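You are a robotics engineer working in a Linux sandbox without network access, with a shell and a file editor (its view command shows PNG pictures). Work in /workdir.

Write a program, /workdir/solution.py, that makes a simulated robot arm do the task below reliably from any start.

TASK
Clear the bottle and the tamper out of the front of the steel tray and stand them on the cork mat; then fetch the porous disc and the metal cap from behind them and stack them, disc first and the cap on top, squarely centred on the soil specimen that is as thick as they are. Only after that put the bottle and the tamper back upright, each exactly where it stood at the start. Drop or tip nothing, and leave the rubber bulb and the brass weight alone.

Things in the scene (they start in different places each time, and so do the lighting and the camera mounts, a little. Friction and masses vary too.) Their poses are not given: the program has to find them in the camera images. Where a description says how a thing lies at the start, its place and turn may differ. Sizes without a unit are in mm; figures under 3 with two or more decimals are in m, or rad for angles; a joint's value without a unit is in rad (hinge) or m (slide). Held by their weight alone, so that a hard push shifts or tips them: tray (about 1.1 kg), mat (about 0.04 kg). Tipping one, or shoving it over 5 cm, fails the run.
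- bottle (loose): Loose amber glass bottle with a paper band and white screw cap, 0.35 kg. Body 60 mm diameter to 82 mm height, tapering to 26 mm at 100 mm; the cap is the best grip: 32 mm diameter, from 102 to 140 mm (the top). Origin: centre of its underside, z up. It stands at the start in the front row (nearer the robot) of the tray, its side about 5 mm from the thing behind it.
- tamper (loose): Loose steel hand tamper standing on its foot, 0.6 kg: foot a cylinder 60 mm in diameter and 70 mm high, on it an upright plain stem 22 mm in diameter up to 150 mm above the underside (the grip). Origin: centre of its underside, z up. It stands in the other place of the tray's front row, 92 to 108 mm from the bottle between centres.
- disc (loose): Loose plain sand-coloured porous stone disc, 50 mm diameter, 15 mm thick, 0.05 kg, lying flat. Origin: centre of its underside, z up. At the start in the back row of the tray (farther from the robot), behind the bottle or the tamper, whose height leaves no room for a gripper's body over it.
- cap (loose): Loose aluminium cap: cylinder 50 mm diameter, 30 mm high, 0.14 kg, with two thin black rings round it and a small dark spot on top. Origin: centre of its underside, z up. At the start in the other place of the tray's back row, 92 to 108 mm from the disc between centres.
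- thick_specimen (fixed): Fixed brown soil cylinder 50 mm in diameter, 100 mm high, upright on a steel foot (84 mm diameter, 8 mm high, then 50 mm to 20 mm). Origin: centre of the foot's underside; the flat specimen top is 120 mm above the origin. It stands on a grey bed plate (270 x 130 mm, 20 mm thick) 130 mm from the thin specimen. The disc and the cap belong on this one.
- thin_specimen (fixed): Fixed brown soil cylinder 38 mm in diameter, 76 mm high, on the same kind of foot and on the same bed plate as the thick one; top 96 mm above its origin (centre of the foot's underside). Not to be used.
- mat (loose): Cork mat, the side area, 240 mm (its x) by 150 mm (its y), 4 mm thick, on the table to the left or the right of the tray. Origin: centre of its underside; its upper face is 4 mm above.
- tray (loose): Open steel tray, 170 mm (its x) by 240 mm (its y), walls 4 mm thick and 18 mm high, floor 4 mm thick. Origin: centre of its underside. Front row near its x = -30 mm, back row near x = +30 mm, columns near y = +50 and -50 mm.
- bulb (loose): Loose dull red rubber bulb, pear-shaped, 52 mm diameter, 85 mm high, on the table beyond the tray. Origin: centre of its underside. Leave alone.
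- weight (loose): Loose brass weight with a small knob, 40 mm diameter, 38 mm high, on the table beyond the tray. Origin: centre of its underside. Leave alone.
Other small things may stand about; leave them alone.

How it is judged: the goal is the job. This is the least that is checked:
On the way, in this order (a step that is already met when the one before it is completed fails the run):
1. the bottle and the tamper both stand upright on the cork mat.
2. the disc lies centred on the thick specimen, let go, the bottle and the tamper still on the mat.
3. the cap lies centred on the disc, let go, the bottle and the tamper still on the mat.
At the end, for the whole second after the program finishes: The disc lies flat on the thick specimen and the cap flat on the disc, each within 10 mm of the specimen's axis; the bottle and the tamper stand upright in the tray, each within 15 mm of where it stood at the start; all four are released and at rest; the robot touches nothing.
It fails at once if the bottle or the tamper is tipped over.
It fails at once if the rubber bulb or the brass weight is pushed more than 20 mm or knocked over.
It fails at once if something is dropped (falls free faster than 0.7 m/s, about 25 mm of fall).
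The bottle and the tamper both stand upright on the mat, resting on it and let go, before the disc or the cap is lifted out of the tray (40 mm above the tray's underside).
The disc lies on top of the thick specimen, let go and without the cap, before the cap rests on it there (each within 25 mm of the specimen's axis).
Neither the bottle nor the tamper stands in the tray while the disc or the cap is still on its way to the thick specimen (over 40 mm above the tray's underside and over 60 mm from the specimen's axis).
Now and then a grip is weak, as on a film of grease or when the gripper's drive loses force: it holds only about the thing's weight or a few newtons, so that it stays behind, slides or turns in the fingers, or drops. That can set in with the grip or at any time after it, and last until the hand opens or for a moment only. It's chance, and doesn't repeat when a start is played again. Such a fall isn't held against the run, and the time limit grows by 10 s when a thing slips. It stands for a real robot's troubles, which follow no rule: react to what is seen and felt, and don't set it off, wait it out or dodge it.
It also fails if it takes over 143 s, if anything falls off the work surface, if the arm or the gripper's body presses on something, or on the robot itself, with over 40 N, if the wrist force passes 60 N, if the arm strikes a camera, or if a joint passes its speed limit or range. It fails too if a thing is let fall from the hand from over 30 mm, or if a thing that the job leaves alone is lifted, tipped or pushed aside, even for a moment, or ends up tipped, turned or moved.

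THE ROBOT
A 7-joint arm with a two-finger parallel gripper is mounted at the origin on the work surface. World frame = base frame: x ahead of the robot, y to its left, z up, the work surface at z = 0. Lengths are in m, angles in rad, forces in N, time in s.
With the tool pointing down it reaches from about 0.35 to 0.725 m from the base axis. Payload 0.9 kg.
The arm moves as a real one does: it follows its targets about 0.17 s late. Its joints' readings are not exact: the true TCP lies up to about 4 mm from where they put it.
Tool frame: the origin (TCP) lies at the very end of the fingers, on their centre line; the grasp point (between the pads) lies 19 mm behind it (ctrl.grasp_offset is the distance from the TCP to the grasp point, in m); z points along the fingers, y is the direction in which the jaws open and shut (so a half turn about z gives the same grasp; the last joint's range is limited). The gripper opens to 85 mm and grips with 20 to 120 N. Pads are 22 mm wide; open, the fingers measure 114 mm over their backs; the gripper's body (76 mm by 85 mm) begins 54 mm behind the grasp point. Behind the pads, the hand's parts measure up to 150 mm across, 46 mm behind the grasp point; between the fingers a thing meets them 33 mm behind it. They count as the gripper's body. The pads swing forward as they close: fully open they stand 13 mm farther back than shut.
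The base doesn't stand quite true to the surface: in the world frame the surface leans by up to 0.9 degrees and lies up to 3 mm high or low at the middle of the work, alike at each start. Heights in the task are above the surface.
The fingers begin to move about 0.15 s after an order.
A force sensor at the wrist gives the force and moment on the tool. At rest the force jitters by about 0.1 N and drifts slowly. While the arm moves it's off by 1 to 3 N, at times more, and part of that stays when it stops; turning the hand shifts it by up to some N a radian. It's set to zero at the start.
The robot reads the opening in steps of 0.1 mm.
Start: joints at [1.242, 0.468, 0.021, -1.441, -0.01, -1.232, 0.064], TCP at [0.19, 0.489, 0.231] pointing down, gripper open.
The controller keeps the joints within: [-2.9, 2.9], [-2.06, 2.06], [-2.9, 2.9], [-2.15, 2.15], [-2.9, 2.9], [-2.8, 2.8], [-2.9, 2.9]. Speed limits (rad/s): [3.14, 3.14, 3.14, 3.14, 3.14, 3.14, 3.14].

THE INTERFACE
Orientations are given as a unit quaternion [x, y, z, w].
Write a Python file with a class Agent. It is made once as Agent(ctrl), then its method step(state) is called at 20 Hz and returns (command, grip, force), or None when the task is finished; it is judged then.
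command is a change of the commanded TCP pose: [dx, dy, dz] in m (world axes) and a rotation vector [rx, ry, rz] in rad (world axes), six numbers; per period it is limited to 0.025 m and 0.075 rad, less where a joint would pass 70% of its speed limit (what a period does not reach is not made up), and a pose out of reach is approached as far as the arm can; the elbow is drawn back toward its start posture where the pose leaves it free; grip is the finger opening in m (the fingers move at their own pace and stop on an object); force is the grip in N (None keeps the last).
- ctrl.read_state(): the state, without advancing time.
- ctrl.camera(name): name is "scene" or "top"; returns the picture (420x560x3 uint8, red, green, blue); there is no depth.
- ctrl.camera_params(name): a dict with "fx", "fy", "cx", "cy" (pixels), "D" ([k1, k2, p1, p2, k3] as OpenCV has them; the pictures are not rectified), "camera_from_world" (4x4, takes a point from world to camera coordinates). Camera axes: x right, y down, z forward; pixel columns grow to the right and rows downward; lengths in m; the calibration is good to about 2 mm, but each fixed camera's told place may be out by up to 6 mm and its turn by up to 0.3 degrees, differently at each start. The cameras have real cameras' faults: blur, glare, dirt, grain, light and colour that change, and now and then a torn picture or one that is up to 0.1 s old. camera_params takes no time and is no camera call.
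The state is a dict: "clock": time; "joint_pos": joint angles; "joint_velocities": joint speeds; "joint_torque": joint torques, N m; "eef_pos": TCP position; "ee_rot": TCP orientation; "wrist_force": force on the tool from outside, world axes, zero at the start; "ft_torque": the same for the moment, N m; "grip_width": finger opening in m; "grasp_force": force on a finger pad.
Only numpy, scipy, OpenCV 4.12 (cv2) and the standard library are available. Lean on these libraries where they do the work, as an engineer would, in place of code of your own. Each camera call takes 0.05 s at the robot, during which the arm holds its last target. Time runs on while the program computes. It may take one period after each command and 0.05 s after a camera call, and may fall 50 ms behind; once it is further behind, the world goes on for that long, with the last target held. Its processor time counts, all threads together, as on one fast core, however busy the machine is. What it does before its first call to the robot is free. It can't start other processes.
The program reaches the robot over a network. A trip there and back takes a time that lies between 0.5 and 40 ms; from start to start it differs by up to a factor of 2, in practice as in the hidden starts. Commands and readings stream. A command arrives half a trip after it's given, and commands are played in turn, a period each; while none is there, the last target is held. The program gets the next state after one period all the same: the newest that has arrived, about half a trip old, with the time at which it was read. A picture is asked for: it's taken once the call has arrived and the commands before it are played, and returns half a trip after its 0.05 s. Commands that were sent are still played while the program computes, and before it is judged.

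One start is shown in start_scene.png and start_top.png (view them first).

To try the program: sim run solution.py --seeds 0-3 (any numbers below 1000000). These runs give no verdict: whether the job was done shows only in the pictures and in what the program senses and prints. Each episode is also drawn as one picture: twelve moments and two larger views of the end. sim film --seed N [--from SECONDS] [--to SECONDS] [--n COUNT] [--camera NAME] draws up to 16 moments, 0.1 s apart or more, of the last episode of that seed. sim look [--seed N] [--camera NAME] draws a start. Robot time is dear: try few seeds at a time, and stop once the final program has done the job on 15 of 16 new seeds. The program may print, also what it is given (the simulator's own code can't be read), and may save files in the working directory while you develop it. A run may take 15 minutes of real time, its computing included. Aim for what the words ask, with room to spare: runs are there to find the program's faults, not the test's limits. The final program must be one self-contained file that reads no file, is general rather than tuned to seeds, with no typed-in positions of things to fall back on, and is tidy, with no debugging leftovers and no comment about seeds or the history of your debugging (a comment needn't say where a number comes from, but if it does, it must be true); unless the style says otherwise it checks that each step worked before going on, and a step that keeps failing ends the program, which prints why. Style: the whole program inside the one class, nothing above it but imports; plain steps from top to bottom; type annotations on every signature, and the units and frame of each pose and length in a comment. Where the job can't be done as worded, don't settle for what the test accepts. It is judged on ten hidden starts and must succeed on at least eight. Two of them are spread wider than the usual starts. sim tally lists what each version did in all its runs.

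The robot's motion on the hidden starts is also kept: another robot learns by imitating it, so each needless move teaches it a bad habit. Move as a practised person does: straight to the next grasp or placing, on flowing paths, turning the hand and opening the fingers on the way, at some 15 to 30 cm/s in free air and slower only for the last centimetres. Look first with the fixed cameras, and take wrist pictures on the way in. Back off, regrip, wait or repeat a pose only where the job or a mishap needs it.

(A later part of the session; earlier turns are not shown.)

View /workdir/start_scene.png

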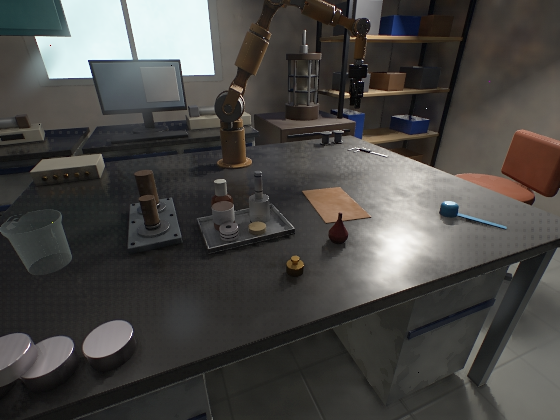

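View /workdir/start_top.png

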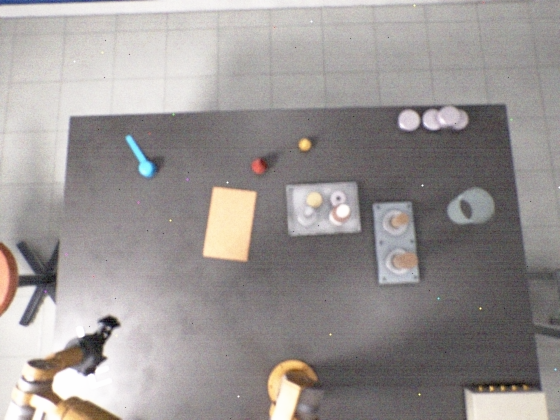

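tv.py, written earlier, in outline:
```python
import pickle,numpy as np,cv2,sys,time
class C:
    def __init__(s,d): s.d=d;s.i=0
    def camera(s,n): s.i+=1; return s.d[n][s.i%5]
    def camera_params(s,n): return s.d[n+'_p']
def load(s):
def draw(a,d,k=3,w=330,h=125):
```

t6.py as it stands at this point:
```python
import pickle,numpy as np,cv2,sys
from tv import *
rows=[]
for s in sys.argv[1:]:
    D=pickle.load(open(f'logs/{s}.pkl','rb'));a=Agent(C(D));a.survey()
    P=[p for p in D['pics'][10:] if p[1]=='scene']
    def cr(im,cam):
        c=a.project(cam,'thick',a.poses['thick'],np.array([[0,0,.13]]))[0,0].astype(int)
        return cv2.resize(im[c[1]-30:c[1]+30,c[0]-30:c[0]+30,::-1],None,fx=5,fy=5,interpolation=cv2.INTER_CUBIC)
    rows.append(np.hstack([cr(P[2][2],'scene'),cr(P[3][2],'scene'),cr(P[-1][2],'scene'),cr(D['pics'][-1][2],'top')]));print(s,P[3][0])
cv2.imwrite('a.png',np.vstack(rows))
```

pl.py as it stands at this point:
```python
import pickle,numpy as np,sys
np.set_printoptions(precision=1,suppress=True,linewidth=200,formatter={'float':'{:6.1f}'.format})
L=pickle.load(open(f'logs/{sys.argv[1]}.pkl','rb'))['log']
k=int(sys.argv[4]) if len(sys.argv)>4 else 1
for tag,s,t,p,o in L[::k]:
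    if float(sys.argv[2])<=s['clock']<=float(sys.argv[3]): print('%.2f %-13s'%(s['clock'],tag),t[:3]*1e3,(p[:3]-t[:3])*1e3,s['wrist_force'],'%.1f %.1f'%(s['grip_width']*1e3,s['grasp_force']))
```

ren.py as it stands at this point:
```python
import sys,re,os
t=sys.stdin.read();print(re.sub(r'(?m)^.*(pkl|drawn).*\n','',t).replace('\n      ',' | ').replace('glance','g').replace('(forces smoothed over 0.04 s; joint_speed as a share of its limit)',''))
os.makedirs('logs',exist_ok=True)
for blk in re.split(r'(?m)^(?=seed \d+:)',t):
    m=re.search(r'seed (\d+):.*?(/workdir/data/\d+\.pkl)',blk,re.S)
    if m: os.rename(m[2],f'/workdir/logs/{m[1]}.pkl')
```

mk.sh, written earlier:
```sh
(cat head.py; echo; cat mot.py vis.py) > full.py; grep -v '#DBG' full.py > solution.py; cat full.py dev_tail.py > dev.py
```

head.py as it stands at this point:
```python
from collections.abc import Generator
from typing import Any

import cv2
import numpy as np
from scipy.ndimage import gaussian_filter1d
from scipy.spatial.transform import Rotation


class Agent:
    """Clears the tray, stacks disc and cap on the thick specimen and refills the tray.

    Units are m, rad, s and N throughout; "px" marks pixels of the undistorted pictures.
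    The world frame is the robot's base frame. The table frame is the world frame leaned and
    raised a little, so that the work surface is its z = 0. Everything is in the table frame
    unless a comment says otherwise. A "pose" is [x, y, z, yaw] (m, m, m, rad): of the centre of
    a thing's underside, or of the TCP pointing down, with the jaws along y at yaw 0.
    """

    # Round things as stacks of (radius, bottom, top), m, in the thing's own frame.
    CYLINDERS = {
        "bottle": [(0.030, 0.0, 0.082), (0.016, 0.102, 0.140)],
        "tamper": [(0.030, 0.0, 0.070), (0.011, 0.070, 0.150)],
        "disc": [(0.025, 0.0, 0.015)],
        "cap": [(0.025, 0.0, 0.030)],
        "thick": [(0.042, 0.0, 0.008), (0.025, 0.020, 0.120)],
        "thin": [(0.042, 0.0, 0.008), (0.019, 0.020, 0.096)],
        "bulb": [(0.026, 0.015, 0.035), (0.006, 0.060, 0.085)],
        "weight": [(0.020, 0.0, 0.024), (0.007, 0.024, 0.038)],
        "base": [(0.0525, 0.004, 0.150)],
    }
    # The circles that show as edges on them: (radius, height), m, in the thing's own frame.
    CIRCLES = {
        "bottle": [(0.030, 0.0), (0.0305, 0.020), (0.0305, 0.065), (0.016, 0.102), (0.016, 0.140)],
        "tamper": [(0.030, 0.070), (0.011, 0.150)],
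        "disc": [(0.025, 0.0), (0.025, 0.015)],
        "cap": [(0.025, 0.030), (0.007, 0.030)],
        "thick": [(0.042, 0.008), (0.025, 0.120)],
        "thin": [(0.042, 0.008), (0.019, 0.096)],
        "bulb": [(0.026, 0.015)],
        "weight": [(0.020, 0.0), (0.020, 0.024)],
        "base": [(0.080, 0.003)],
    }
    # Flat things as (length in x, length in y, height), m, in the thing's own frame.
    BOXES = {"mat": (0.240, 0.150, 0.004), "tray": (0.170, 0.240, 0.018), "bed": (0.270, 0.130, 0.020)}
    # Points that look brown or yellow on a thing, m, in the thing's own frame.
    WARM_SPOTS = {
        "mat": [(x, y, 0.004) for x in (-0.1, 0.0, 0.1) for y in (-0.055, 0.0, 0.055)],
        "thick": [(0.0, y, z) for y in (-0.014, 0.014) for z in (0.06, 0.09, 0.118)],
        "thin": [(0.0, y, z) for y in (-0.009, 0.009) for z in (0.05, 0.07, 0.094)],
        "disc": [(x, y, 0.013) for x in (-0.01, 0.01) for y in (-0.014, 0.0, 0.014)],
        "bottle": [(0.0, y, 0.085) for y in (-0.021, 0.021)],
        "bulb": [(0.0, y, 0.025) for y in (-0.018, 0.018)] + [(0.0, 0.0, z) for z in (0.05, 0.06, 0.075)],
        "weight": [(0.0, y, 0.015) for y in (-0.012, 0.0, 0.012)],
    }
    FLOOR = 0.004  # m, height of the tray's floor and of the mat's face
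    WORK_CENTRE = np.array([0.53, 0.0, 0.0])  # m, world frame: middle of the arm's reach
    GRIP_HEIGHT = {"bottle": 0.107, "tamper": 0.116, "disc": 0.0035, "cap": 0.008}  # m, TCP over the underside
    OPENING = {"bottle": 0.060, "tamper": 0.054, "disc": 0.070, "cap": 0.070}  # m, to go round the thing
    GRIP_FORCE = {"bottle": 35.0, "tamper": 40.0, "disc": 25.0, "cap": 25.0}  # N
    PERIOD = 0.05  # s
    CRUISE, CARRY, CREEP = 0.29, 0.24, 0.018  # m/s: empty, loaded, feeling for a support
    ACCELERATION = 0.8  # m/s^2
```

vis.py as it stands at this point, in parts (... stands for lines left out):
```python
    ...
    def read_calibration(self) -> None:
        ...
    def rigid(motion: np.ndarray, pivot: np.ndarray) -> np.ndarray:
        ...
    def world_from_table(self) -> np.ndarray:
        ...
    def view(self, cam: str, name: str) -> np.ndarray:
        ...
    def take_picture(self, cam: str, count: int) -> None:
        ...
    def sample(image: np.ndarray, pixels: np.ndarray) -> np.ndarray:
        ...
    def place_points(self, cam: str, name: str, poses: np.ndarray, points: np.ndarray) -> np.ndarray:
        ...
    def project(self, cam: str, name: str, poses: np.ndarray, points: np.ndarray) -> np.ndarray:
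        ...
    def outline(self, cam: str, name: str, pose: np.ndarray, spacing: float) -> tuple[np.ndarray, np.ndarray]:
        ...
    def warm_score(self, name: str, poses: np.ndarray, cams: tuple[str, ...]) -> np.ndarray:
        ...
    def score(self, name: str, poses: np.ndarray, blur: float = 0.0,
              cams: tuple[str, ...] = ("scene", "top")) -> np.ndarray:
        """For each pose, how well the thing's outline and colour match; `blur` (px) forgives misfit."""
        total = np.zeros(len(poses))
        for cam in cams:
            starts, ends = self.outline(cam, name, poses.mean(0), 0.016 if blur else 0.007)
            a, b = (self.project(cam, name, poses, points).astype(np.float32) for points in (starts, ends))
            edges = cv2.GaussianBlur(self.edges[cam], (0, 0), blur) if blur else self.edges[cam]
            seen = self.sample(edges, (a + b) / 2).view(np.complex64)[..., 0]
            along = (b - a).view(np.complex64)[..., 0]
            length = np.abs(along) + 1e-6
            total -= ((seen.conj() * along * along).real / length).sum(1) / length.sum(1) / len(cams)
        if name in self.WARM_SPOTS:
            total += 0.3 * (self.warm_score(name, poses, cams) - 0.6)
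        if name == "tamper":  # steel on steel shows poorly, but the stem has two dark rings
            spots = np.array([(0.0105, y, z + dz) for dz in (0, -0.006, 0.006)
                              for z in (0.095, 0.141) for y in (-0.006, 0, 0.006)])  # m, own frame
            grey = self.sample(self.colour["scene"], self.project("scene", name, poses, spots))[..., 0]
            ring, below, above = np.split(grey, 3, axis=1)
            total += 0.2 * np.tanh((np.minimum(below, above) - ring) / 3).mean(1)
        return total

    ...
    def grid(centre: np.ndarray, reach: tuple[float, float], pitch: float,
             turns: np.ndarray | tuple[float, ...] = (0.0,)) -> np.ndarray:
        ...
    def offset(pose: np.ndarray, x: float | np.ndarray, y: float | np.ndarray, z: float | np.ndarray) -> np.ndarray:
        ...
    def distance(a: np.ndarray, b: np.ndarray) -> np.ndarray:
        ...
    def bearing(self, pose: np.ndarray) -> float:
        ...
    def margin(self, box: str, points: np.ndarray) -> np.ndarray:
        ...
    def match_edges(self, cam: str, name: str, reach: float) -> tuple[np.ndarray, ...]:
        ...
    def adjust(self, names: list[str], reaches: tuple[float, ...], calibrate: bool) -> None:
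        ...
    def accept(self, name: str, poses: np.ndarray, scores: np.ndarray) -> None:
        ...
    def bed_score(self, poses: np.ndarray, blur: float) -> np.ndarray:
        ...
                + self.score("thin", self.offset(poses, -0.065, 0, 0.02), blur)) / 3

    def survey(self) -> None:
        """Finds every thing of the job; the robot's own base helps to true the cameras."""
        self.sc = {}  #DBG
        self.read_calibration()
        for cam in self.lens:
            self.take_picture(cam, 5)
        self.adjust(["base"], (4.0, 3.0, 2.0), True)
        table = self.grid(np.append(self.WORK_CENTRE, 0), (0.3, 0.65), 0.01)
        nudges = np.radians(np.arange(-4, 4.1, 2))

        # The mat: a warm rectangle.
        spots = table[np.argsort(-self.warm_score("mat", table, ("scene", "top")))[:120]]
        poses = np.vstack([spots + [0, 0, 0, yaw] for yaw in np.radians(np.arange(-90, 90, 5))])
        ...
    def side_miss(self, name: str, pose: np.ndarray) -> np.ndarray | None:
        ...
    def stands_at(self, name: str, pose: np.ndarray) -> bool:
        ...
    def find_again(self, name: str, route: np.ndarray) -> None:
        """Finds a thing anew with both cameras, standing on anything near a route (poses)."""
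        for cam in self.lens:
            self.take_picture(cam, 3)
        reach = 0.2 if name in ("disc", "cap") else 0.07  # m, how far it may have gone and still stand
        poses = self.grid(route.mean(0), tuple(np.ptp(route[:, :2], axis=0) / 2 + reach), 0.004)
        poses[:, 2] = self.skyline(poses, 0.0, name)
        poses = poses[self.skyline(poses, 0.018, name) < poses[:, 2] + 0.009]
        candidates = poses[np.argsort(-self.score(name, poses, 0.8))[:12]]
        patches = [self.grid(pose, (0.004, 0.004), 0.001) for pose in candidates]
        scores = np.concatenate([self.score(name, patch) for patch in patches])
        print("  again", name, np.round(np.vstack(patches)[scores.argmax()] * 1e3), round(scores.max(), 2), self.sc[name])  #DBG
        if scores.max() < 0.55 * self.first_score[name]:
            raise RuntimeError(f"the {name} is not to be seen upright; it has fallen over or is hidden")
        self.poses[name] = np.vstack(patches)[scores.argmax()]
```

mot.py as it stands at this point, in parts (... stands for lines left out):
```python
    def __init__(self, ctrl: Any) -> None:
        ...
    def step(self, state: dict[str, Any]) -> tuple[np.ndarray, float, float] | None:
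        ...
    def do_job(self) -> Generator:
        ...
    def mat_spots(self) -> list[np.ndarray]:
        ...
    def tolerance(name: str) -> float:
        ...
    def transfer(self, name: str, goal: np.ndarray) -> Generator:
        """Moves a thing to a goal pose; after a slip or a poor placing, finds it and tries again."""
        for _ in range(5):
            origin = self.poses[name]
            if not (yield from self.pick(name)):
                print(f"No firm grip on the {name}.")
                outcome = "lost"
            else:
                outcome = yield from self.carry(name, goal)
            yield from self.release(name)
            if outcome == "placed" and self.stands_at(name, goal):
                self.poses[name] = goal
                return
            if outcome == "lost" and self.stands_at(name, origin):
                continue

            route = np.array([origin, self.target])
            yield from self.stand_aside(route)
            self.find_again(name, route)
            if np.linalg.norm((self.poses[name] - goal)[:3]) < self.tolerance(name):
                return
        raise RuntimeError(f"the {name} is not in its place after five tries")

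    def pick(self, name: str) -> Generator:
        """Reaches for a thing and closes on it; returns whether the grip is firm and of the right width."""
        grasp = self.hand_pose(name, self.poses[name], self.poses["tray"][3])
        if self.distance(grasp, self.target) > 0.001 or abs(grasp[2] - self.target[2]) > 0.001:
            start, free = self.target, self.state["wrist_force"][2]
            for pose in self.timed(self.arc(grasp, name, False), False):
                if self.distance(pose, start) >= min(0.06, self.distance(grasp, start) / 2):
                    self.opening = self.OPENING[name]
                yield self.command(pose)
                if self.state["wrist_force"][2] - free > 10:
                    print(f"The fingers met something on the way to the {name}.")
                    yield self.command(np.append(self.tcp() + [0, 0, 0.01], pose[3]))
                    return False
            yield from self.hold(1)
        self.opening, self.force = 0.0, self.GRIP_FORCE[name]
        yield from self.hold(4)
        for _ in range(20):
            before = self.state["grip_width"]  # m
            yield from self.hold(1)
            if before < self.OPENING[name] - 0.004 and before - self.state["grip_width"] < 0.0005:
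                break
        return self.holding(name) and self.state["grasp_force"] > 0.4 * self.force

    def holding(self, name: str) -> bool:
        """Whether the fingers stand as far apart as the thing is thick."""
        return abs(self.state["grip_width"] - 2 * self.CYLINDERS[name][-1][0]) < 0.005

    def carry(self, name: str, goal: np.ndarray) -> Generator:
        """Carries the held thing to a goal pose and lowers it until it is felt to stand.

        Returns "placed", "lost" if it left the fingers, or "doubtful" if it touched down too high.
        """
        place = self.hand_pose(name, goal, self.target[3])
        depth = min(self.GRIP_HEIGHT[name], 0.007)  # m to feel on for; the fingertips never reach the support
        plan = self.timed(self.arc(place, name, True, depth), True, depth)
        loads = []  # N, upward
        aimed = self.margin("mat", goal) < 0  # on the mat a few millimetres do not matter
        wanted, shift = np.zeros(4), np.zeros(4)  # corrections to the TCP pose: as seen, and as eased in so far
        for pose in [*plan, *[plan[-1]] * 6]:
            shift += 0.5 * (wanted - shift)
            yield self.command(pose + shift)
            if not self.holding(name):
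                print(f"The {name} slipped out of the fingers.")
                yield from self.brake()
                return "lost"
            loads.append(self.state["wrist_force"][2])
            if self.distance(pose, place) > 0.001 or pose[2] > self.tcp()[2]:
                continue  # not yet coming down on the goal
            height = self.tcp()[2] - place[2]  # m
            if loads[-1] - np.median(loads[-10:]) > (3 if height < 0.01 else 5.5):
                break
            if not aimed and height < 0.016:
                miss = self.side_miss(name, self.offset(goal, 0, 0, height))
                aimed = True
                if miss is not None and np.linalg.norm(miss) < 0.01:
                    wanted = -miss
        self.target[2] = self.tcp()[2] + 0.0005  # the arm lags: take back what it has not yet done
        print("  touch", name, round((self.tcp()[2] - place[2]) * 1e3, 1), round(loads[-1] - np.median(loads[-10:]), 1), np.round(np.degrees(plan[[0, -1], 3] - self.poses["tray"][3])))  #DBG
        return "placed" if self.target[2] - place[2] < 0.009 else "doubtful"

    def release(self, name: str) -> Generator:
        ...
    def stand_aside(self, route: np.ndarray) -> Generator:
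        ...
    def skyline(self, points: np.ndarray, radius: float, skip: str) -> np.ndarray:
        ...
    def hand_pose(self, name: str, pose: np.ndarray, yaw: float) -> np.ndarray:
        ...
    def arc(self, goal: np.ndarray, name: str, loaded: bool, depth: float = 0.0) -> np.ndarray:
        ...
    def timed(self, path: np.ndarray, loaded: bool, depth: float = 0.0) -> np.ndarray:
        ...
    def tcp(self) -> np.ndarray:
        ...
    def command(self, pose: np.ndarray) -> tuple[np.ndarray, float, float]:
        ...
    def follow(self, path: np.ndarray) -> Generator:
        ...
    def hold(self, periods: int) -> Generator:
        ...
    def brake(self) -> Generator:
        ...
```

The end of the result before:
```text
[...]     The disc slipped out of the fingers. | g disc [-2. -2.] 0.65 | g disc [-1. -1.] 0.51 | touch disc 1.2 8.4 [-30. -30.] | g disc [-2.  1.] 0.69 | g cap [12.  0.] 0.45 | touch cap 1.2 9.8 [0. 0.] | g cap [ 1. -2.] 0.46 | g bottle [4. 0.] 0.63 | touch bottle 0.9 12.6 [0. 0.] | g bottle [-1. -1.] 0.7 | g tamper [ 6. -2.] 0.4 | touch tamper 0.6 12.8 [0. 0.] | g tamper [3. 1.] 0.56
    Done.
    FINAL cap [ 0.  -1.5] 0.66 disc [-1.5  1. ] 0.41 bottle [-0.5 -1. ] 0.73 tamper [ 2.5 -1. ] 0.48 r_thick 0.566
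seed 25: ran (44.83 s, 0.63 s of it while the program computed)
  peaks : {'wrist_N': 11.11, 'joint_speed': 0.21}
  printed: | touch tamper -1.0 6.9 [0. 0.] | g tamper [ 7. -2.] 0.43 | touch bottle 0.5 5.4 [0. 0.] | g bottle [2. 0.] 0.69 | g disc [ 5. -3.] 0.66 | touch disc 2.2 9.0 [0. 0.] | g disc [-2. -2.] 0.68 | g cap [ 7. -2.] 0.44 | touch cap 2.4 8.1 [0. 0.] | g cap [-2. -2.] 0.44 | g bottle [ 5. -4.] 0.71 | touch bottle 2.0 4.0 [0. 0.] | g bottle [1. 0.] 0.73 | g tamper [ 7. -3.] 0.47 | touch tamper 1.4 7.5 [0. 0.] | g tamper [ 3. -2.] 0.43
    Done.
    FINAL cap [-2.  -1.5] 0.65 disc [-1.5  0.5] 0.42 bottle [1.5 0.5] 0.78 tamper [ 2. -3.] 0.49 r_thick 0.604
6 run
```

```bash
cd /workdir; cat > t6.py <<'E'
from tv import *
rows=[]
for s in sys.argv[1:]:
    D=pickle.load(open(f'logs/{s}.pkl','rb'));a=Agent(C(D));a.survey()
    T={l[1]['clock']:l for l in D['log']}
    P=[p for p in D['pics'][10:] if p[1]=='scene' and a.distance(T[p[0]][3],a.poses['thick'])<.03][:5]
    def cr(im,cam):
        c=a.project(cam,'thick',a.poses['thick'],np.array([[0,0,.14]]))[0,0].astype(int)
        return cv2.resize(im[c[1]-25:c[1]+25,c[0]-25:c[0]+25,::-1],None,fx=5,fy=5,interpolation=cv2.INTER_CUBIC)
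    rows.append(np.hstack([cr(p[2],'scene') for p in P]+[np.zeros((250,250,3),np.uint8)]*(5-len(P))+[cr(D['pics'][-4][2],'scene'),cr(D['pics'][-1][2],'top')]))
cv2.imwrite('a.png',np.vstack(rows))
E
python3 t6.py 20 21 22 23 24 25
cat > ev.py <<'E'
import pickle,sys,numpy as np
for s in sys.argv[1:]:
    L=pickle.load(open(f'logs/{s}.pkl','rb'))['log'];seg=[]
    for l in L:
        if l[4]==0: seg.append(l)
        elif seg:
            i=next((k for k,x in enumerate(seg) if x[1]['grasp_force']>1),0);g=seg[i+1:] or seg
            f=np.array([x[1]['grasp_force'] for x in g]);w=np.array([x[1]['grip_width'] for x in g])*1e3
            if f.min()<.8*f.max() or np.ptp(w)>.7 or f.max()<20: print(s,'t %.1f-%.1f'%(g[0][1]['clock'],g[-1][1]['clock']),'F %.1f %.1f'%(f.min(),f.max()),'w %.1f %.1f'%(w.min(),w.max()),'at %.2f'%g[f.argmin()][1]['clock'])
            seg=[]
E
python3 ev.py 20 21 22 23 24 25
```

View /workdir/a.png

```text
20 t 18.2-18.5 F 0.0 26.9 w 48.1 49.6 at 18.51
20 t 34.7-35.4 F 0.0 0.0 w 0.0 70.0 at 34.74
20 t 36.2-36.8 F 0.0 0.0 w 0.0 70.0 at 36.17
20 t 37.6-38.2 F 0.0 0.0 w 0.0 70.0 at 37.58
20 t 39.0-39.7 F 0.0 0.0 w 0.0 70.0 at 39.01
21 t 23.6-26.3 F 9.2 26.1 w 48.4 49.4 at 24.27
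22 t 18.3-21.5 F 13.8 26.9 w 48.6 49.2 at 21.32
23 t 24.2-24.6 F 0.0 26.5 w 45.0 49.8 at 24.61
24 t 18.2-18.6 F 0.0 27.4 w 46.8 49.8 at 18.62
25 t 5.1-8.4 F 2.3 39.4 w 21.1 22.0 at 5.12
```

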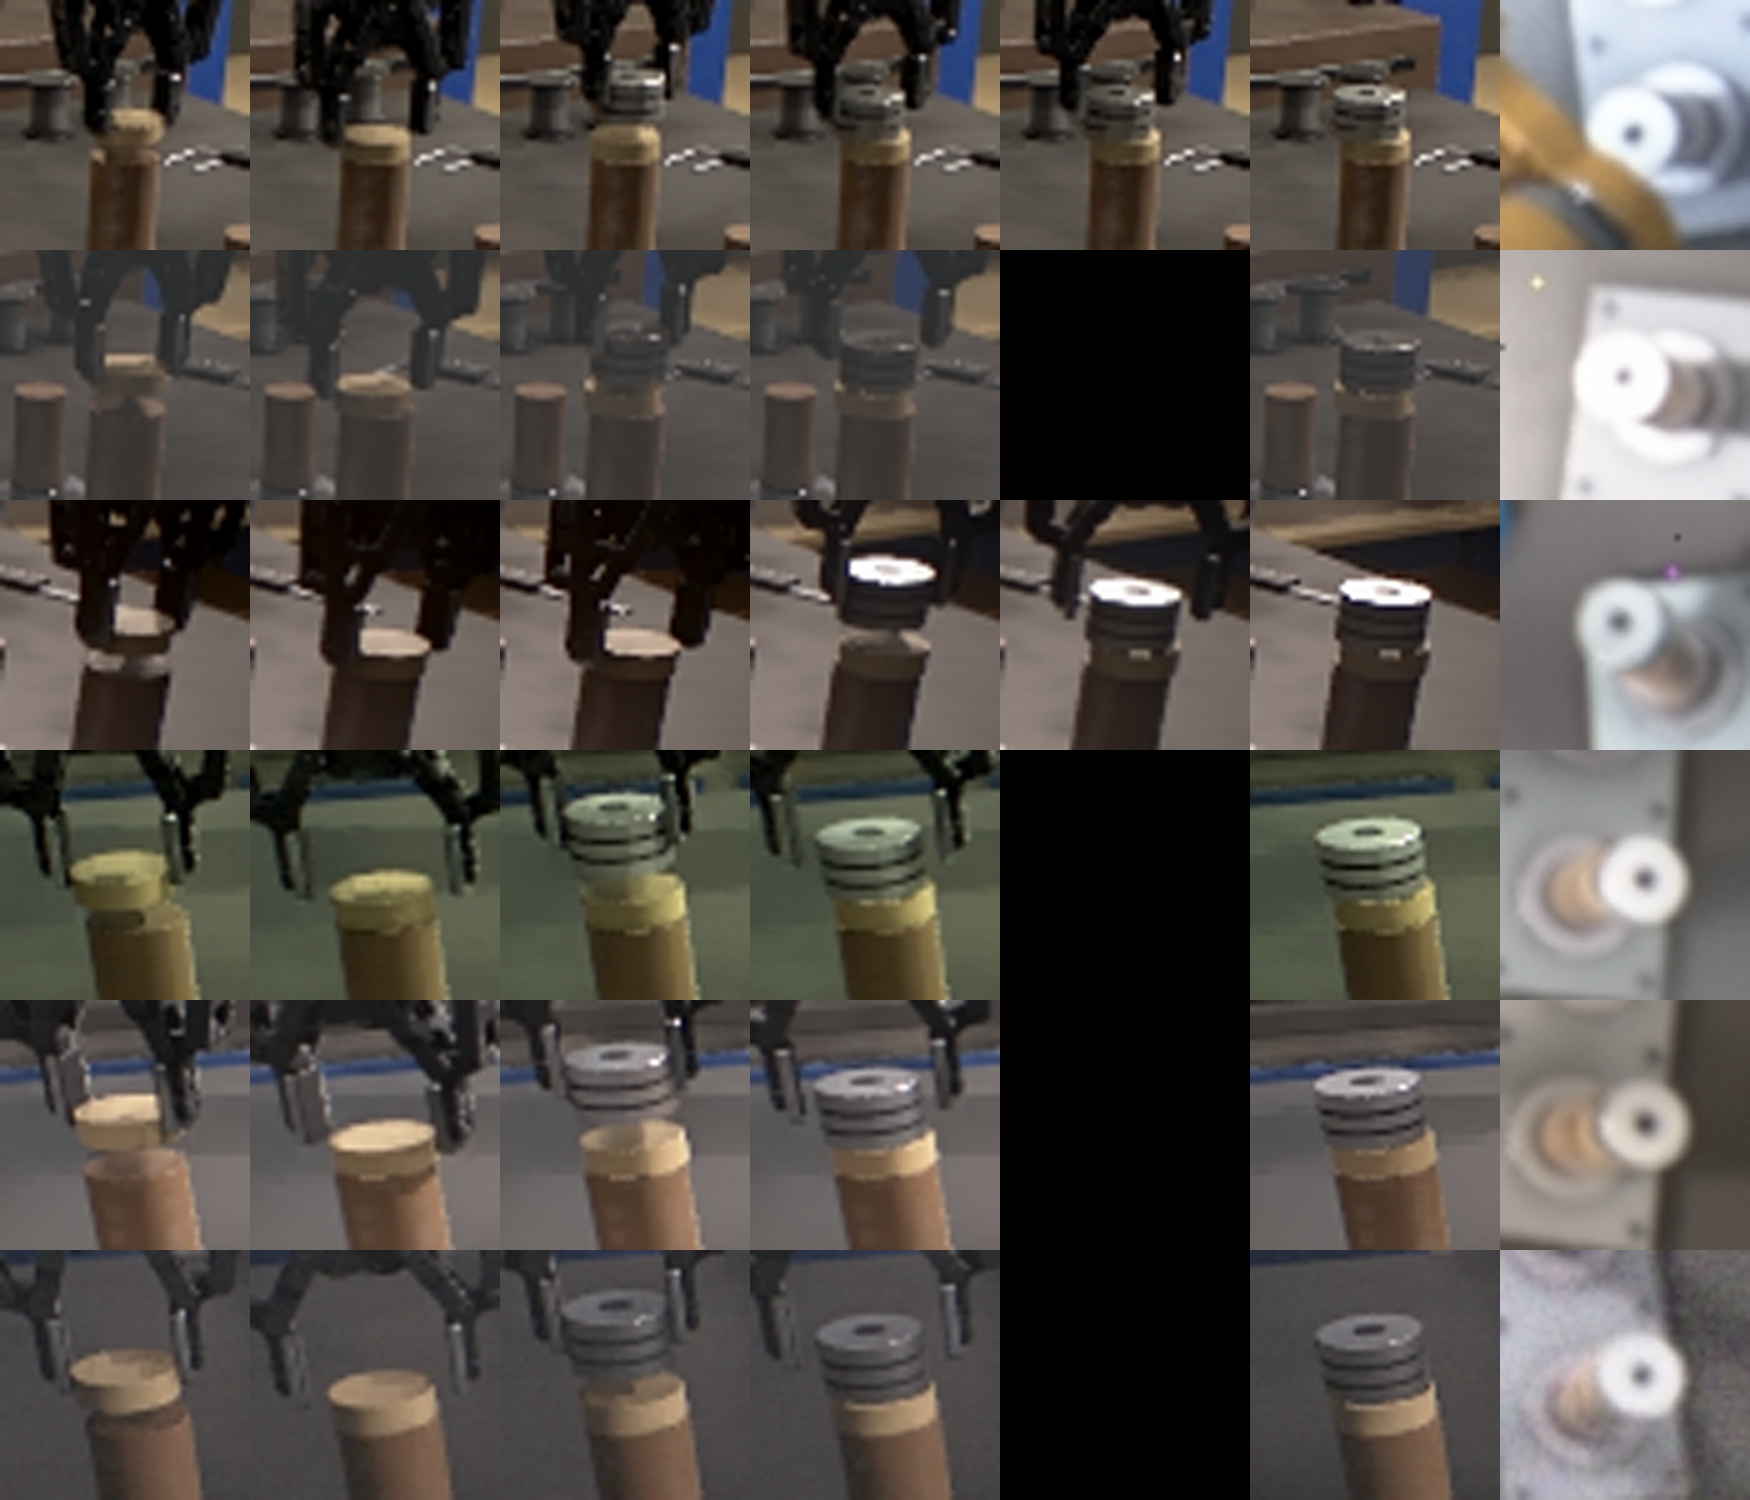

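```bash
cd /workdir; python3 pl.py 20 18.0 18.7; echo; python3 pl.py 23 24.1 24.7; echo; python3 pl.py 24 18.1 18.7; echo;python3 pl.py 21 24.1 24.4; echo; python3 pl.py 22 20.9 21.6; echo; python3 pl.py 25 5.0 5.5
```

```text
18.01               [ 537.1  -64.8    7.5] [   0.6    0.2    1.5] [   0.7    0.0   -0.2] 59.4 0.0
18.06               [ 537.1  -64.8    7.5] [   0.6    0.1    1.3] [   0.5   -0.1    0.1] 52.1 0.0
18.11               [ 537.1  -64.8    7.5] [   0.9    0.0    1.5] [   0.8    1.6   12.5] 48.6 25.2
18.16               [ 537.1  -64.8    8.5] [   0.9    0.0    0.5] [   0.7    1.1   11.3] 48.6 25.1
18.21               [ 537.1  -64.8   11.5] [   0.9    0.0   -2.5] [   0.7    1.2   10.5] 48.6 25.0
18.26               [ 537.1  -64.8   16.5] [   0.8    0.0   -7.5] [   2.3    0.0    0.8] 48.6 26.9
18.31               [ 537.1  -64.8   23.5] [   0.5    0.1  -14.7] [   0.9    0.0    0.0] 48.6 26.9
18.36               [ 537.1  -64.8   32.4] [   0.3    0.1  -23.6] [   1.6    0.4   -0.3] 49.5 6.9
18.41               [ 536.8  -64.0   43.3] [  -0.9   -0.5  -33.7] [   0.6   -0.2   -1.7] 49.6 3.9
18.46               [ 535.8  -61.7   55.0] [  -1.6   -2.8  -42.2] [   0.3   -0.4   -1.0] 49.6 2.7
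18.51               [ 534.2  -57.6   66.1] [  -0.6   -6.8  -47.3] [  -0.4   -0.7   -0.7] 48.1 0.0
18.56               [ 534.2  -57.6   66.1] [  -0.2   -6.6  -38.9] [   0.3    1.2   -0.1] 40.4 0.0
18.61               [ 534.2  -57.6   66.1] [   0.1   -5.9  -28.9] [   1.7    1.0   -0.8] 32.5 0.0
18.66               [ 534.2  -57.6   66.1] [  -0.0   -4.2  -18.5] [   0.3   -0.3    0.6] 24.5 0.0

24.11               [ 594.2  -86.6   12.0] [   0.9    0.6    1.6] [  -1.2    0.5   13.5] 49.0 25.7
24.16               [ 594.2  -86.6   13.1] [   0.9    0.6    0.5] [  -0.1    0.7    9.1] 49.0 25.1
24.21               [ 594.2  -86.6   15.9] [   0.9    0.6   -2.3] [   0.3    0.9    8.5] 49.0 25.0
24.26               [ 594.2  -86.6   20.7] [   0.9    0.6   -7.2] [  -0.0    0.8    8.7] 49.0 25.0
24.31               [ 594.2  -86.6   27.5] [   0.6    0.5  -14.2] [  -0.8   -0.8   -1.8] 48.8 26.5
24.36               [ 594.2  -86.6   36.3] [   0.5    0.4  -22.9] [  -0.2   -0.8   -1.8] 49.2 14.1
24.41               [ 594.1  -86.8   46.9] [  -0.4    0.5  -33.2] [   0.0   -0.1   -1.5] 49.8 4.1
24.46               [ 593.7  -87.5   58.7] [  -1.8    1.3  -42.5] [  -0.8    0.2   -2.0] 49.8 2.9
24.51               [ 593.0  -89.1   70.3] [  -2.1    2.9  -49.1] [   0.3   -0.7   -1.1] 49.8 2.1
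24.56               [ 591.8  -91.5   81.9] [  -0.7    5.2  -52.6] [   0.4    0.0   -0.4] 49.8 0.9
24.61               [ 590.2  -94.7   93.1] [   1.5    8.1  -53.9] [  -1.0   -0.8   -0.6] 45.0 0.0
24.66               [ 590.2  -94.7   93.1] [   1.8    7.7  -43.0] [  -0.2   -0.3   -0.6] 37.3 0.0

18.12               [ 550.6  -36.5    7.5] [   0.4    0.3    1.3] [   0.1    0.6    0.1] 54.5 0.0
18.18               [ 550.6  -36.5    7.5] [   0.6    0.2    1.4] [   0.8    0.4    7.6] 48.7 25.4
18.23               [ 550.6  -36.5    8.5] [   0.6    0.2    0.3] [  -2.4    2.4   16.6] 48.7 25.6
18.27               [ 550.6  -36.5   11.5] [   0.7    0.2   -2.7] [  -4.3    2.8   20.0] 48.7 25.9
18.32               [ 550.6  -36.5   16.5] [   0.7    0.2   -7.7] [  -4.0    2.8   21.0] 48.7 26.0
18.38               [ 550.6  -36.5   23.4] [   0.6    0.2  -15.1] [  -1.6    0.8   -2.6] 48.7 27.4
18.43               [ 550.6  -36.5   32.4] [   0.3    0.4  -24.3] [  -0.2    0.6   -1.2] 48.8 22.5
18.48               [ 550.4  -37.1   43.3] [   0.0    1.0  -34.5] [   0.6    0.4   -0.9] 49.8 3.4
18.52               [ 549.8  -39.1   55.1] [  -0.6    3.0  -43.4] [   1.0    0.4   -0.5] 49.8 1.5
18.57               [ 548.7  -42.5   66.5] [  -0.9    6.4  -49.7] [   0.0    1.0   -0.5] 49.8 0.6
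18.62               [ 547.2  -47.3   77.3] [   0.1   11.0  -53.0] [  -0.5    1.2   -1.4] 46.8 0.0
18.68               [ 547.2  -47.3   77.3] [   0.3   10.5  -43.5] [  -0.1    1.8   -1.0] 39.0 0.0

24.12               [ 493.8   11.7  115.1] [  -1.4  -18.9  -53.9] [   0.6   -1.1   -0.8] 48.8 26.1
24.18               [ 493.5   19.0  124.6] [  -0.9  -23.8  -52.1] [   0.2   -0.1   -0.0] 48.8 26.1
24.23               [ 493.1   27.1  133.4] [  -0.5  -28.4  -49.6] [  -0.7   -1.0   -0.5] 49.4 12.8
24.27               [ 492.7   35.9  141.5] [  -0.1  -32.7  -46.9] [   0.5    0.4   -0.0] 49.4 9.2
24.32               [ 492.3   45.2  149.0] [   0.2  -36.5  -43.9] [  -0.3    1.0   -0.6] 48.6 26.0
24.38               [ 491.9   55.1  155.8] [   0.4  -40.1  -40.8] [  -0.9   -0.4   -0.8] 48.4 26.0

20.93               [ 621.5  331.0  144.8] [  -2.0   -1.9    3.9] [  -0.2    0.2   -0.6] 49.1 14.1
20.98               [ 621.5  331.1  143.9] [  -0.9   -1.4    3.8] [  -0.1   -0.0   -0.7] 49.1 14.1
21.02               [ 621.5  331.1  143.0] [  -0.3   -1.2    3.9] [  -0.3    0.2   -0.6] 49.1 14.1
21.07               [ 621.5  331.1  142.1] [  -0.2   -0.9    4.1] [  -0.2   -0.5   -1.0] 49.1 14.1
21.12               [ 621.5  331.1  141.3] [  -0.3   -0.7    4.3] [  -0.1    0.0   -0.1] 49.1 14.1
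21.18               [ 621.5  331.1  140.4] [  -0.4   -0.6    4.5] [   0.3   -0.1   -0.4] 49.1 14.1
21.23               [ 621.5  331.1  140.0] [  -0.2   -0.3    4.5] [  -0.2    0.4   -0.3] 49.1 14.1
21.27               [ 621.5  331.1  140.0] [   0.4    0.1    4.1] [   0.1    0.2   -0.4] 49.1 14.1
21.32               [ 621.5  331.1  140.0] [   0.9    0.4    3.9] [  -0.5   -0.3    1.6] 49.2 13.8
21.38               [ 621.5  331.1  140.0] [   1.2    0.7    3.6] [  -0.2   -0.3    2.2] 49.2 14.1
21.43               [ 621.5  331.1  140.0] [   1.3    0.7    3.0] [   0.0   -0.1    1.8] 49.2 14.2
21.48               [ 621.5  331.1  140.0] [   1.1    0.7    2.4] [   0.2   -0.6    1.6] 49.2 14.1
21.52               [ 621.5  331.1  140.0] [   1.0    0.7    1.9] [   0.3    0.5    1.5] 49.2 14.1
21.57               [ 621.5  331.1  142.1] [   0.8    0.6   -0.5] [   0.1    0.4    1.7] 49.2 14.1

5.03               [ 627.8   23.0  120.0] [   0.1    0.3   -0.1] [  -0.4    0.2    0.4] 37.0 0.0
5.08               [ 627.8   23.0  120.0] [  -0.0    0.3   -0.6] [  -0.8    0.5    2.6] 29.5 1.6
5.12               [ 627.8   23.0  120.0] [   0.1    1.1   -1.0] [  -0.7    2.2    2.3] 22.0 2.3
5.17               [ 627.8   23.0  120.0] [   0.2    0.7   -0.9] [  -1.0    1.0    2.8] 21.1 39.2
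5.22               [ 627.8   23.0  121.3] [   0.2    0.7   -2.3] [  -0.3    1.0    2.0] 21.1 39.2
5.28               [ 627.8   23.0  123.9] [   0.1    0.7   -4.9] [   0.1    0.9    0.9] 21.1 39.0
5.33               [ 627.8   23.0  128.8] [  -0.0    0.6   -9.7] [   0.2    0.9   -1.3] 21.1 39.1
5.38               [ 627.8   23.0  135.7] [  -0.3    0.4  -16.5] [   0.0    0.4   -4.5] 21.1 39.2
5.42               [ 627.8   23.0  144.4] [  -0.4    0.3  -24.9] [  -0.1    0.4   -6.3] 21.1 39.3
5.47               [ 627.8   23.0  153.1] [  -1.2    0.1  -32.0] [   1.0   -0.3   -6.7] 21.1 39.3
```

```bash
cd /workdir; python3 - <<'E'
h=open('head.py').read()
h=h.replace("    FLOOR =",'''    # Dark rings, which show where grey on grey does not: (radius, heights), m, in the thing's own frame.
    DARK_RINGS = {"tamper": (0.011, (0.095, 0.141)), "cap": (0.025, (0.009, 0.021))}
    FLOOR =''').replace('"disc": 0.0035, "cap": 0.008','"disc": 0.003, "cap": 0.006')
open('head.py','w').write(h)
v=open('vis.py').read()
a=v.index('        if name == "tamper":');b=v.index('            grey =')
v=v[:a]+'''        if name in self.DARK_RINGS:
            radius, heights = self.DARK_RINGS[name]
            spots = np.array([(radius * np.cos(turn), radius * np.sin(turn), z + dz) for dz in (0, -0.006, 0.006)
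                              for z in heights for turn in (-0.7, -0.25, 0.25, 0.7)])  # m, own frame
'''+v[b:]
v=v.replace('''            self.take_picture(cam, 5)
''','''            self.take_picture(cam, 5)
''')
v=v.replace('''> 0.04]

''','''> 0.04]

        # A second agent keeps these pictures and poses, to tell later what has changed.
        self.at_start = copy.copy(self)
        for kept in ("poses", "colour", "edges", "warmth"):
            setattr(self.at_start, kept, dict(getattr(self, kept)))

''')
a=v.index("        candidates = poses[");b=v.index('        print("  again"')
v=v[:a]+'''        poses = poses[np.argsort(-self.score(name, poses, 0.8))[:300]]
        scores = self.score(name, poses)
        # What matched as well at the start, when the thing was elsewhere, is something else.
        scores[(self.at_start.score(name, poses) > 0.7 * scores)
               & (self.distance(poses, self.at_start.poses[name]) > 0.015)] = -1
        patches = [self.grid(pose, (0.003, 0.003), 0.001) for pose in poses[np.argsort(-scores)[:3]]]
        scores = np.concatenate([self.score(name, patch) for patch in patches])
'''+v[b:]
open('vis.py','w').write(v)
h=open('head.py').read();open('head.py','w').write("import copy\n"+h)
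m=open('mot.py').read()
m=m.replace('''        for _ in range(5):
            origin = self.poses[name]
            if not (yield from self.pick(name)):''','''        # With the jaws across its line of sight, the scene camera sees the thing between the fingers.
        yaw = self.bearing(goal if name in ("disc", "cap") else self.poses["tray"])  # rad
        for _ in range(5):
            origin = self.poses[name]
            if not (yield from self.pick(name, yaw)):''').replace("self.carry(name, goal)","self.carry(name, goal, yaw)")
m=m.replace("def pick(self, name: str)","def pick(self, name: str, yaw: float)").replace('self.poses[name], self.poses["tray"][3])\n','''self.poses[name], yaw)
        if not 0.28 < np.hypot(*grasp[:2]) < 0.77:
            raise RuntimeError(f"the {name} is out of reach")
''')
m=m.replace("def carry(self, name: str, goal: np.ndarray)","def carry(self, name: str, goal: np.ndarray, yaw: float)").replace("self.hand_pose(name, goal, self.target[3])","self.hand_pose(name, goal, yaw)")
m=m.replace("self.offset(goal, 0, 0, height))","goal + np.append(self.tcp() - place[:3] - [0, 0, 0.003], 0))")
open('mot.py','w').write(m)
E
sh mk.sh; python3 pl.py 20 32 40 8;  OMP_NUM_THREADS=1 python3 tv.py $(seq 0 25) | grep -v '^   '
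cat > drop_tail.py <<'E'

_B2=Agent
class Agent(_B2):
    done=()
    def command(s,pose):
        c,o,f=super().command(pose)
        if getattr(s,'drop',None) is not None and s.distance(s.tcp(),s.drop[0])>s.drop[1]:
            s.n+=1
            if s.n<4: o=.06
            else: s.drop=None
        return c,o,f
    def carry(s,name,goal,yaw):
        if name in('disc','cap') and name not in s.done:
            s.done+=(name,);s.n=0;fr=np.random.default_rng(int(goal[0]*1e6)+len(name)).uniform(0,.75);print('DROP',name,round(fr,2),s.state['clock'])
            s.drop=(s.poses[name],fr*s.distance(s.poses[name],goal))
        return (yield from super().carry(name,goal,yaw))
    def transfer(s,name,goal):
        if 'cap' not in s.done: yield from super().transfer(name,goal)
E
echo "cat dev.py drop_tail.py > droptest.py" >> mk.sh; sh mk.sh;  sim run droptest.py --seeds 20-23 | python3 ren.py; ls pics
```

```text
32.39               [ 323.0  404.1  237.0] [ -54.7  -11.4    3.3] [  -0.5   -0.7   -0.1] 70.0 0.0
32.79               [ 434.2  429.5  225.2] [ -63.1  -14.7    8.4] [   0.1    0.5    0.4] 70.0 0.0
33.19               [ 543.7  454.6  202.7] [ -61.9  -14.0   15.3] [   0.3   -0.5    0.1] 70.0 0.0
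33.59               [ 647.9  478.4  161.8] [ -70.5  -13.1   31.2] [   2.0    0.1   -0.8] 70.0 0.0
33.99               [ 724.5  495.9   81.7] [-130.2  -29.5   79.7] [   1.1   -0.3   -0.3] 70.0 0.0
34.39               [ 731.0  497.4   17.1] [-116.5  -28.0   65.6] [  -0.9   -0.1    0.0] 70.0 0.0
34.79               [ 731.0  497.4    8.0] [-114.6  -32.3   36.3] [   0.9   -0.5   -0.5] 70.0 0.0
35.19               [ 731.0  497.4    8.0] [-115.6  -31.8   34.4] [   0.2   -0.6   -0.2] 21.8 0.0
35.59               [ 731.0  497.4    8.0] [-115.7  -31.9   34.4] [   0.5   -0.4   -0.1] 0.0 0.0
35.99               [ 731.0  497.4    8.0] [-115.4  -28.9   38.6] [   0.5    0.5    0.0] 55.6 0.0
36.47               [ 731.0  497.4    8.0] [-114.6  -27.8   42.5] [   0.1   -0.5   -0.4] 44.5 0.0
36.87               [ 731.0  497.4    8.0] [-114.9  -27.6   40.0] [   0.2    0.1    0.0] 0.0 0.0
37.27               [ 731.0  497.4    8.0] [-115.2  -27.9   39.7] [   0.4   -0.0   -0.1] 33.3 0.0
37.73               [ 731.0  497.4    8.0] [-115.4  -28.0   39.7] [   0.4    0.1   -0.3] 66.5 0.0
38.13               [ 731.0  497.4    8.0] [-115.3  -28.0   39.7] [   0.4    0.2   -0.1] 6.7 0.0
38.53               [ 731.0  497.4    8.0] [-115.3  -28.0   39.7] [   0.4    0.3   -0.3] 10.9 0.0
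39.01               [ 731.0  497.4    8.0] [-115.3  -28.0   39.7] [   0.4    0.1   -0.2] 70.0 0.0
39.41               [ 731.0  497.4    8.0] [-115.3  -28.0   39.7] [   0.3   -0.3   -0.4] 29.2 0.0
39.81               [ 731.0  497.4    8.0] [-115.3  -28.0   39.7] [   0.2   -0.1   -0.3] 0.0 0.0
0 0.7s [0.71, 0.64, 0.59, 0.86, 0.74, 0.66, 0.61, 0.55, 0.39] tab [-0.6  1.2  8.5] [-31.8  45.2] [-29.1 -55.4] [ 28.7 -48.3] [30.5 50.8] [65.8  1.2] [-64.    0.5]
1 0.6s [0.72, 0.54, 0.64, 0.66, 0.37, 0.51, 0.67, 0.56, 0.3] tab [-1.2  4.3 12. ] [-31.9  52.5] [-29.6 -47.8] [27.6 53.1] [ 29.4 -48.8] [62.8 -0.2] [-66.2  -0.3]
2 0.6s [0.78, 0.58, 0.61, 0.93, 0.67, 0.67, 0.72, 0.6, 0.32] tab [-0.8  3.6  5.2] [-32.4 -51.8] [-29.1  49.1] [ 28.6 -47.9] [27.8 45.7] [65.6  0.4] [-64.5   0.3]
3 0.6s [0.8, 0.6, 0.66, 0.91, 0.67, 0.76, 0.71, 0.56, 0.49] tab [-1.  -1.7  5.6] [-32.5  43.7] [-29.5 -49. ] [25.7 44.3] [ 30.2 -47.9] [64.2 -1. ] [-66.4  -0.6]
4 0.6s [0.76, 0.63, 0.63, 0.93, 0.72, 0.74, 0.74, 0.6, 0.4] tab [-1.3 -0.   7.4] [-34.1 -50. ] [-30.   49.9] [28.7 46.1] [ 29.6 -51.1] [64.9  0.7] [-64.8   0.3]
5 0.5s [0.74, 0.49, 0.59, 0.64, 0.52, 0.64, 0.51, 0.49, 0.21] tab [-1.3 -2.6  9.2] [-33.1  50. ] [-34.  -50.3] [30.1 44.2] [ 29.3 -52.3] [64.8  1.3] [-65.4   1. ]
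6 0.5s [0.71, 0.43, 0.64, 0.87, 0.61, 0.65, 0.66, 0.5, 0.43] tab [-1.3 -2.   4.8] [-33.6  50.4] [-34. -38.] [26.8 49.4] [ 28.3 -46.6] [65.1 -0.7] [-65.5  -0.5]
7 0.6s [0.77, 0.6, 0.6, 0.94, 0.77, 0.74, 0.77, 0.56, 0.41] tab [-2.1 -0.4  8.2] [-29.8  46. ] [-30.  -56.1] [ 26.2 -64.4] [29.2 48.4] [66.   0.3] [-64.3   0.7]
8 0.5s [0.81, 0.59, 0.69, 0.87, 0.68, 0.69, 0.77, 0.56, 0.45] tab [-1.2 -4.5  8.4] [-33.5 -53.5] [-28.5  36.6] [ 26.6 -52. ] [29.3 48.3] [65.3  0.1] [-64.5  -0.2]
9 0.5s [0.59, 0.36, 0.64, 0.72, 0.3, 0.51, 0.63, 0.42, 0.32] tab [-0.4  0.1  4.2] [-29.2 -47.3] [-28.   46.8] [30.9 45.2] [ 30.3 -49.4] [64.7 -1.4] [-64.5  -1.2]
10 0.5s [0.77, 0.63, 0.67, 0.8, 0.76, 0.64, 0.74, 0.6, 0.36] tab [-0.5  0.8  6.1] [-32.4 -49.8] [-26.5  46.7] [ 29.1 -50.9] [30.1 49.3] [65.4  0.7] [-64.1   0.7]
11 0.7s [0.71, 0.42, 0.66, 0.67, 0.43, 0.46, 0.79, 0.49, 0.41] tab [-1.8 -3.6  9.3] [-30.8  53. ] [-29.5 -51.5] [30.4 47. ] [ 29.5 -46.8] [64.4 -0.5] [-64.9  -0.1]
12 0.5s [0.83, 0.64, 0.72, 0.93, 0.59, 0.8, 0.74, 0.58, 0.45] tab [-0.8 -0.4  8.2] [-31.   51.8] [-31. -53.] [28.1 48.5] [ 29.7 -52.5] [66.   0.2] [-63.9   0.3]
13 0.6s [0.71, 0.6, 0.65, 0.79, 0.64, 0.57, 0.75, 0.58, 0.33] tab [-0.1 -2.9  6. ] [-31.5 -49.4] [-29.1  47. ] [30. 45.] [ 27.4 -34.9] [65.7  2. ] [-64.    1.6]
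14 0.6s [0.76, 0.51, 0.59, 0.72, 0.64, 0.56, 0.55, 0.5, 0.39] tab [-0.2  0.7  7.2] [-31.6  38.4] [-33.5 -60.6] [ 28.5 -48.9] [27. 45.] [65.   1.4] [-64.7   1. ]
15 0.6s [0.87, 0.65, 0.71, 1.0, 0.72, 0.54, 0.77, 0.57, 0.47] tab [-1.6 -0.   8.2] [-32.   46.6] [-30.5 -49.9] [ 26.8 -53.5] [26.1 50.9] [65.2 -0.4] [-64.2  -0.6]
16 0.6s [0.76, 0.51, 0.63, 0.99, 0.62, 0.65, 0.67, 0.56, 0.23] tab [-2.1  1.   8.8] [-33.1 -57.3] [-32.   51.4] [28.8 49.3] [ 28.5 -49.2] [67.   0.2] [-63.9   0.8]
17 0.5s [0.81, 0.53, 0.64, 1.12, 0.81, 0.82, 0.79, 0.58, 0.54] tab [-1.2 -1.3  6.9] [-31.3  43.5] [-32.1 -47.6] [ 30.8 -66.4] [28.7 51.9] [64.7  2. ] [-65.3   1.1]
18 0.6s [0.69, 0.41, 0.61, 0.7, 0.52, 0.46, 0.59, 0.51, 0.28] tab [-1.7 -0.1  8.4] [-34.8 -45. ] [-30.3  46.1] [ 27.  -47.3] [29.6 50.1] [64.9 -2. ] [-65.4  -0.7]
19 0.6s [0.82, 0.57, 0.67, 0.96, 0.61, 0.9, 0.6, 0.63, 0.46] tab [-2.  -1.8  7.7] [-30.1  41.1] [-30.  -47.1] [32.1 51.7] [ 28.4 -60.7] [63.8  0.6] [-66.5   1.1]
20 0.5s [0.78, 0.6, 0.68, 1.0, 0.79, 0.66, 0.8, 0.64, 0.46] tab [-0.3 -3.7  4.5] [-34.1 -47.6] [-27.5  49. ] [ 28.2 -49.3] [31.8 46. ] [65.2 -1.2] [-64.   -1.2]
21 0.5s [0.85, 0.52, 0.61, 0.85, 0.75, 0.66, 0.69, 0.53, 0.47] tab [0.2 0.1 3.7] [-30.7  49.2] [-30.1 -52.3] [27.7 56.9] [ 30.5 -47. ] [64.   0.4] [-65.7   0.5]
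22 0.6s [0.77, 0.56, 0.69, 0.92, 0.62, 0.78, 0.62, 0.49, 0.54] tab [-1.9 -0.8  5.6] [-30.6 -49.7] [-30.5  59. ] [30.1 49.8] [ 28.1 -60.6] [67.4 -1.6] [-63.8  -0.2]
23 0.6s [0.82, 0.6, 0.69, 0.98, 0.7, 0.8, 0.75, 0.58, 0.52] tab [-1.1  0.4  5.1] [-29.6  45. ] [-27.9 -47.5] [29.  50.5] [ 30.1 -48.5] [65.5  0.6] [-64.3   0.5]
24 0.6s [0.76, 0.64, 0.68, 0.95, 0.71, 0.77, 0.74, 0.57, 0.45] tab [-1.8 -3.3  7.5] [-30.5 -39.6] [-29.5  49.5] [31.7 60.9] [ 27.9 -48.1] [65.4  1.3] [-64.1   1.5]
25 0.6s [0.74, 0.55, 0.63, 0.88, 0.54, 0.77, 0.62, 0.56, 0.34] tab [-2.3 -0.8  8.5] [-31.2 -49.8] [-28.5  53.6] [ 29.5 -48.1] [29.3 48.9] [66.2  0.3] [-64.1   0.5]
seed 20: ran (41.93 s, 0.82 s of it while the program computed)
  peaks : {'wrist_N': 16.98, 'joint_speed': 0.33}
  printed: | touch bottle -1.5 5.7 [-22. -22.] | g bottle [-3. -3.] 0.72 | touch tamper 0.6 12.1 [-22. -22.] | g tamper [-4. -1.] 0.6
    DROP disc 0.1 18.35
    The disc slipped out of the fingers. | g disc [12. 10.] 0.01 | g disc [ 9. 11.] 0.01 | again disc [ 456.   57.    4. -292.] 0.79 0.79 | g disc [-8. -2.] 0.55 | touch disc 2.0 3.1 [ -5. -35.] | g disc [-7.  3.] 0.67
    DROP cap 0.56 30.0
    The cap slipped out of the fingers. | g cap [4. 6.] 0.18 | g cap [4. 6.] 0.18 | again cap [ 399.  168.    0. -292.] 0.63 0.66 | g cap [-4.  0.] 0.39 | touch cap 1.4 8.1 [-35. -35.] | g cap [-1.  1.] 0.39
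    Done.
    FINAL cap [0.5 1. ] 0.29 disc [-0.5 -4.5] 0.15 bottle [ 15. -14.] -0.11 tamper [15.   7.5] -0.05 r_thick 0.493
seed 21: ran (42.08 s, 0.68 s of it while the program computed)
  peaks : {'wrist_N': 25.54, 'joint_speed': 0.22}
  printed: | touch tamper 0.2 17.9 [-15. -15.] | g tamper [-4. -2.] 0.5 | touch bottle 1.4 9.8 [-15. -15.] | g bottle [-8. -1.] 0.55
    DROP disc 0.45 18.3167
    The disc slipped out of the fingers. | g disc [-4. -2.] 0.78
    The disc slipped out of the fingers. | g disc [12. 16.] -0.06 | g disc [14. -6.] -0.06 | again disc [ 490.  180.    0. -397.] 0.47 0.75
    The disc slipped out of the fingers. | g disc [-4. -2.] 0.29 | g disc [14. -9.] 0.15 | touch disc 0.7 4.3 [-87. -27.] | g disc [ 2. -2.] 0.66
    DROP cap 0.65 36.05
    The cap slipped out of the fingers. | g cap [ -5. -16.] 0.05 | g cap [-8. 16.] 0.09 | again cap [ 480.  257.  155. -397.] 0.18 0.66
    Giving up: the cap is not to be seen upright; it has fallen over or is hidden.
    FINAL cap [ -3.  -10.5] 0.18 disc [ 3. -2.] 0.31 bottle [-6.  8.] -0.18 tamper [-4.5 14. ] -0.11 r_thick 0.552
seed 22: ran (44.83 s, 0.58 s of it while the program computed)
  peaks : {'wrist_N': 15.55, 'joint_speed': 0.3}
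  printed: | touch bottle -0.7 8.0 [-28. -28.] | g bottle [-3. -2.] 0.73 | touch tamper 1.7 13.3 [-28. -28.] | g tamper [-1. -1.] 0.45
    DROP disc 0.35 18.6083
    The disc slipped out of the fingers. | g disc [ 14. -16.] 0.05 | g disc [ 7. 16.] 0.15 | again disc [ 653.   97.    4. -346.] 0.66 0.62 | g disc [-7. -2.] 0.57 | touch disc 1.3 8.8 [-16. -46.] | g disc [0. 2.] 0.5
    DROP cap 0.2 32.0333
    The cap slipped out of the fingers. | g cap [-7. 10.] 0.16 | g cap [-7. 10.] 0.17 | again cap [ 637.   42.    4. -346.] 0.43 0.78 | g cap [ 0. -2.] 0.69 | touch cap 1.1 7.9 [-46. -46.] | g cap [1. 1.] 0.82
    Done.
    FINAL cap [ 3.  -2.5] 0.42 disc [-0.5  2. ] 0.24 bottle [13.  14.5] -0.16 tamper [ 4.5 15. ] -0.05 r_thick 0.700
seed 23: ran (43.22 s, 0.74 s of it while the program computed)
  peaks : {'wrist_N': 17.05, 'joint_speed': 0.23}
  printed: | touch bottle -1.0 9.3 [-11. -11.] | g bottle [ 5. -2.] 0.59 | touch tamper -0.5 5.9 [-11. -11.] | g tamper [ 6. -2.] 0.68
    DROP disc 0.73 18.3667
    The disc slipped out of the fingers. | g disc [ 14. -16.] 0.05 | g disc [ 13. -16.] 0.06 | again disc [ 525. -196.    0.  -71.] 0.9 0.7 | g disc [-5. -4.] 0.62 | touch disc 1.3 10.0 [60. 10.] | g disc [-1.  0.] 0.64
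    DROP cap 0.35 31.5083
    The cap slipped out of the fingers. | g cap [-6.  8.] 0.1 | g cap [-4.  8.] 0.1 | again cap [ 449. -175.    0.  -71.] 0.67 0.8 | g cap [-8. -5.] 0.69 | touch cap 1.1 8.0 [10. 10.] | g cap [-4.  1.] 0.64
    Done.
    FINAL cap [1.5 0.5] 0.49 disc [-2.5  2. ] 0.38 bottle [-15. -11.] -0.15 tamper [ -2. -15.] -0.02 r_thick 0.574
4 run

film_22_3.png
film_22_4.png
film_25_11.png
film_25_12.png
film_25_13.png
film_29_13.png
film_29_16.png
film_29_17.png
film_29_19.png
film_35_20.png
film_35_21.png
film_35_22.png
film_35_23.png
film_35_24.png
film_35_25.png
film_39_20.png
film_39_21.png
film_39_22.png
film_39_23.png
```

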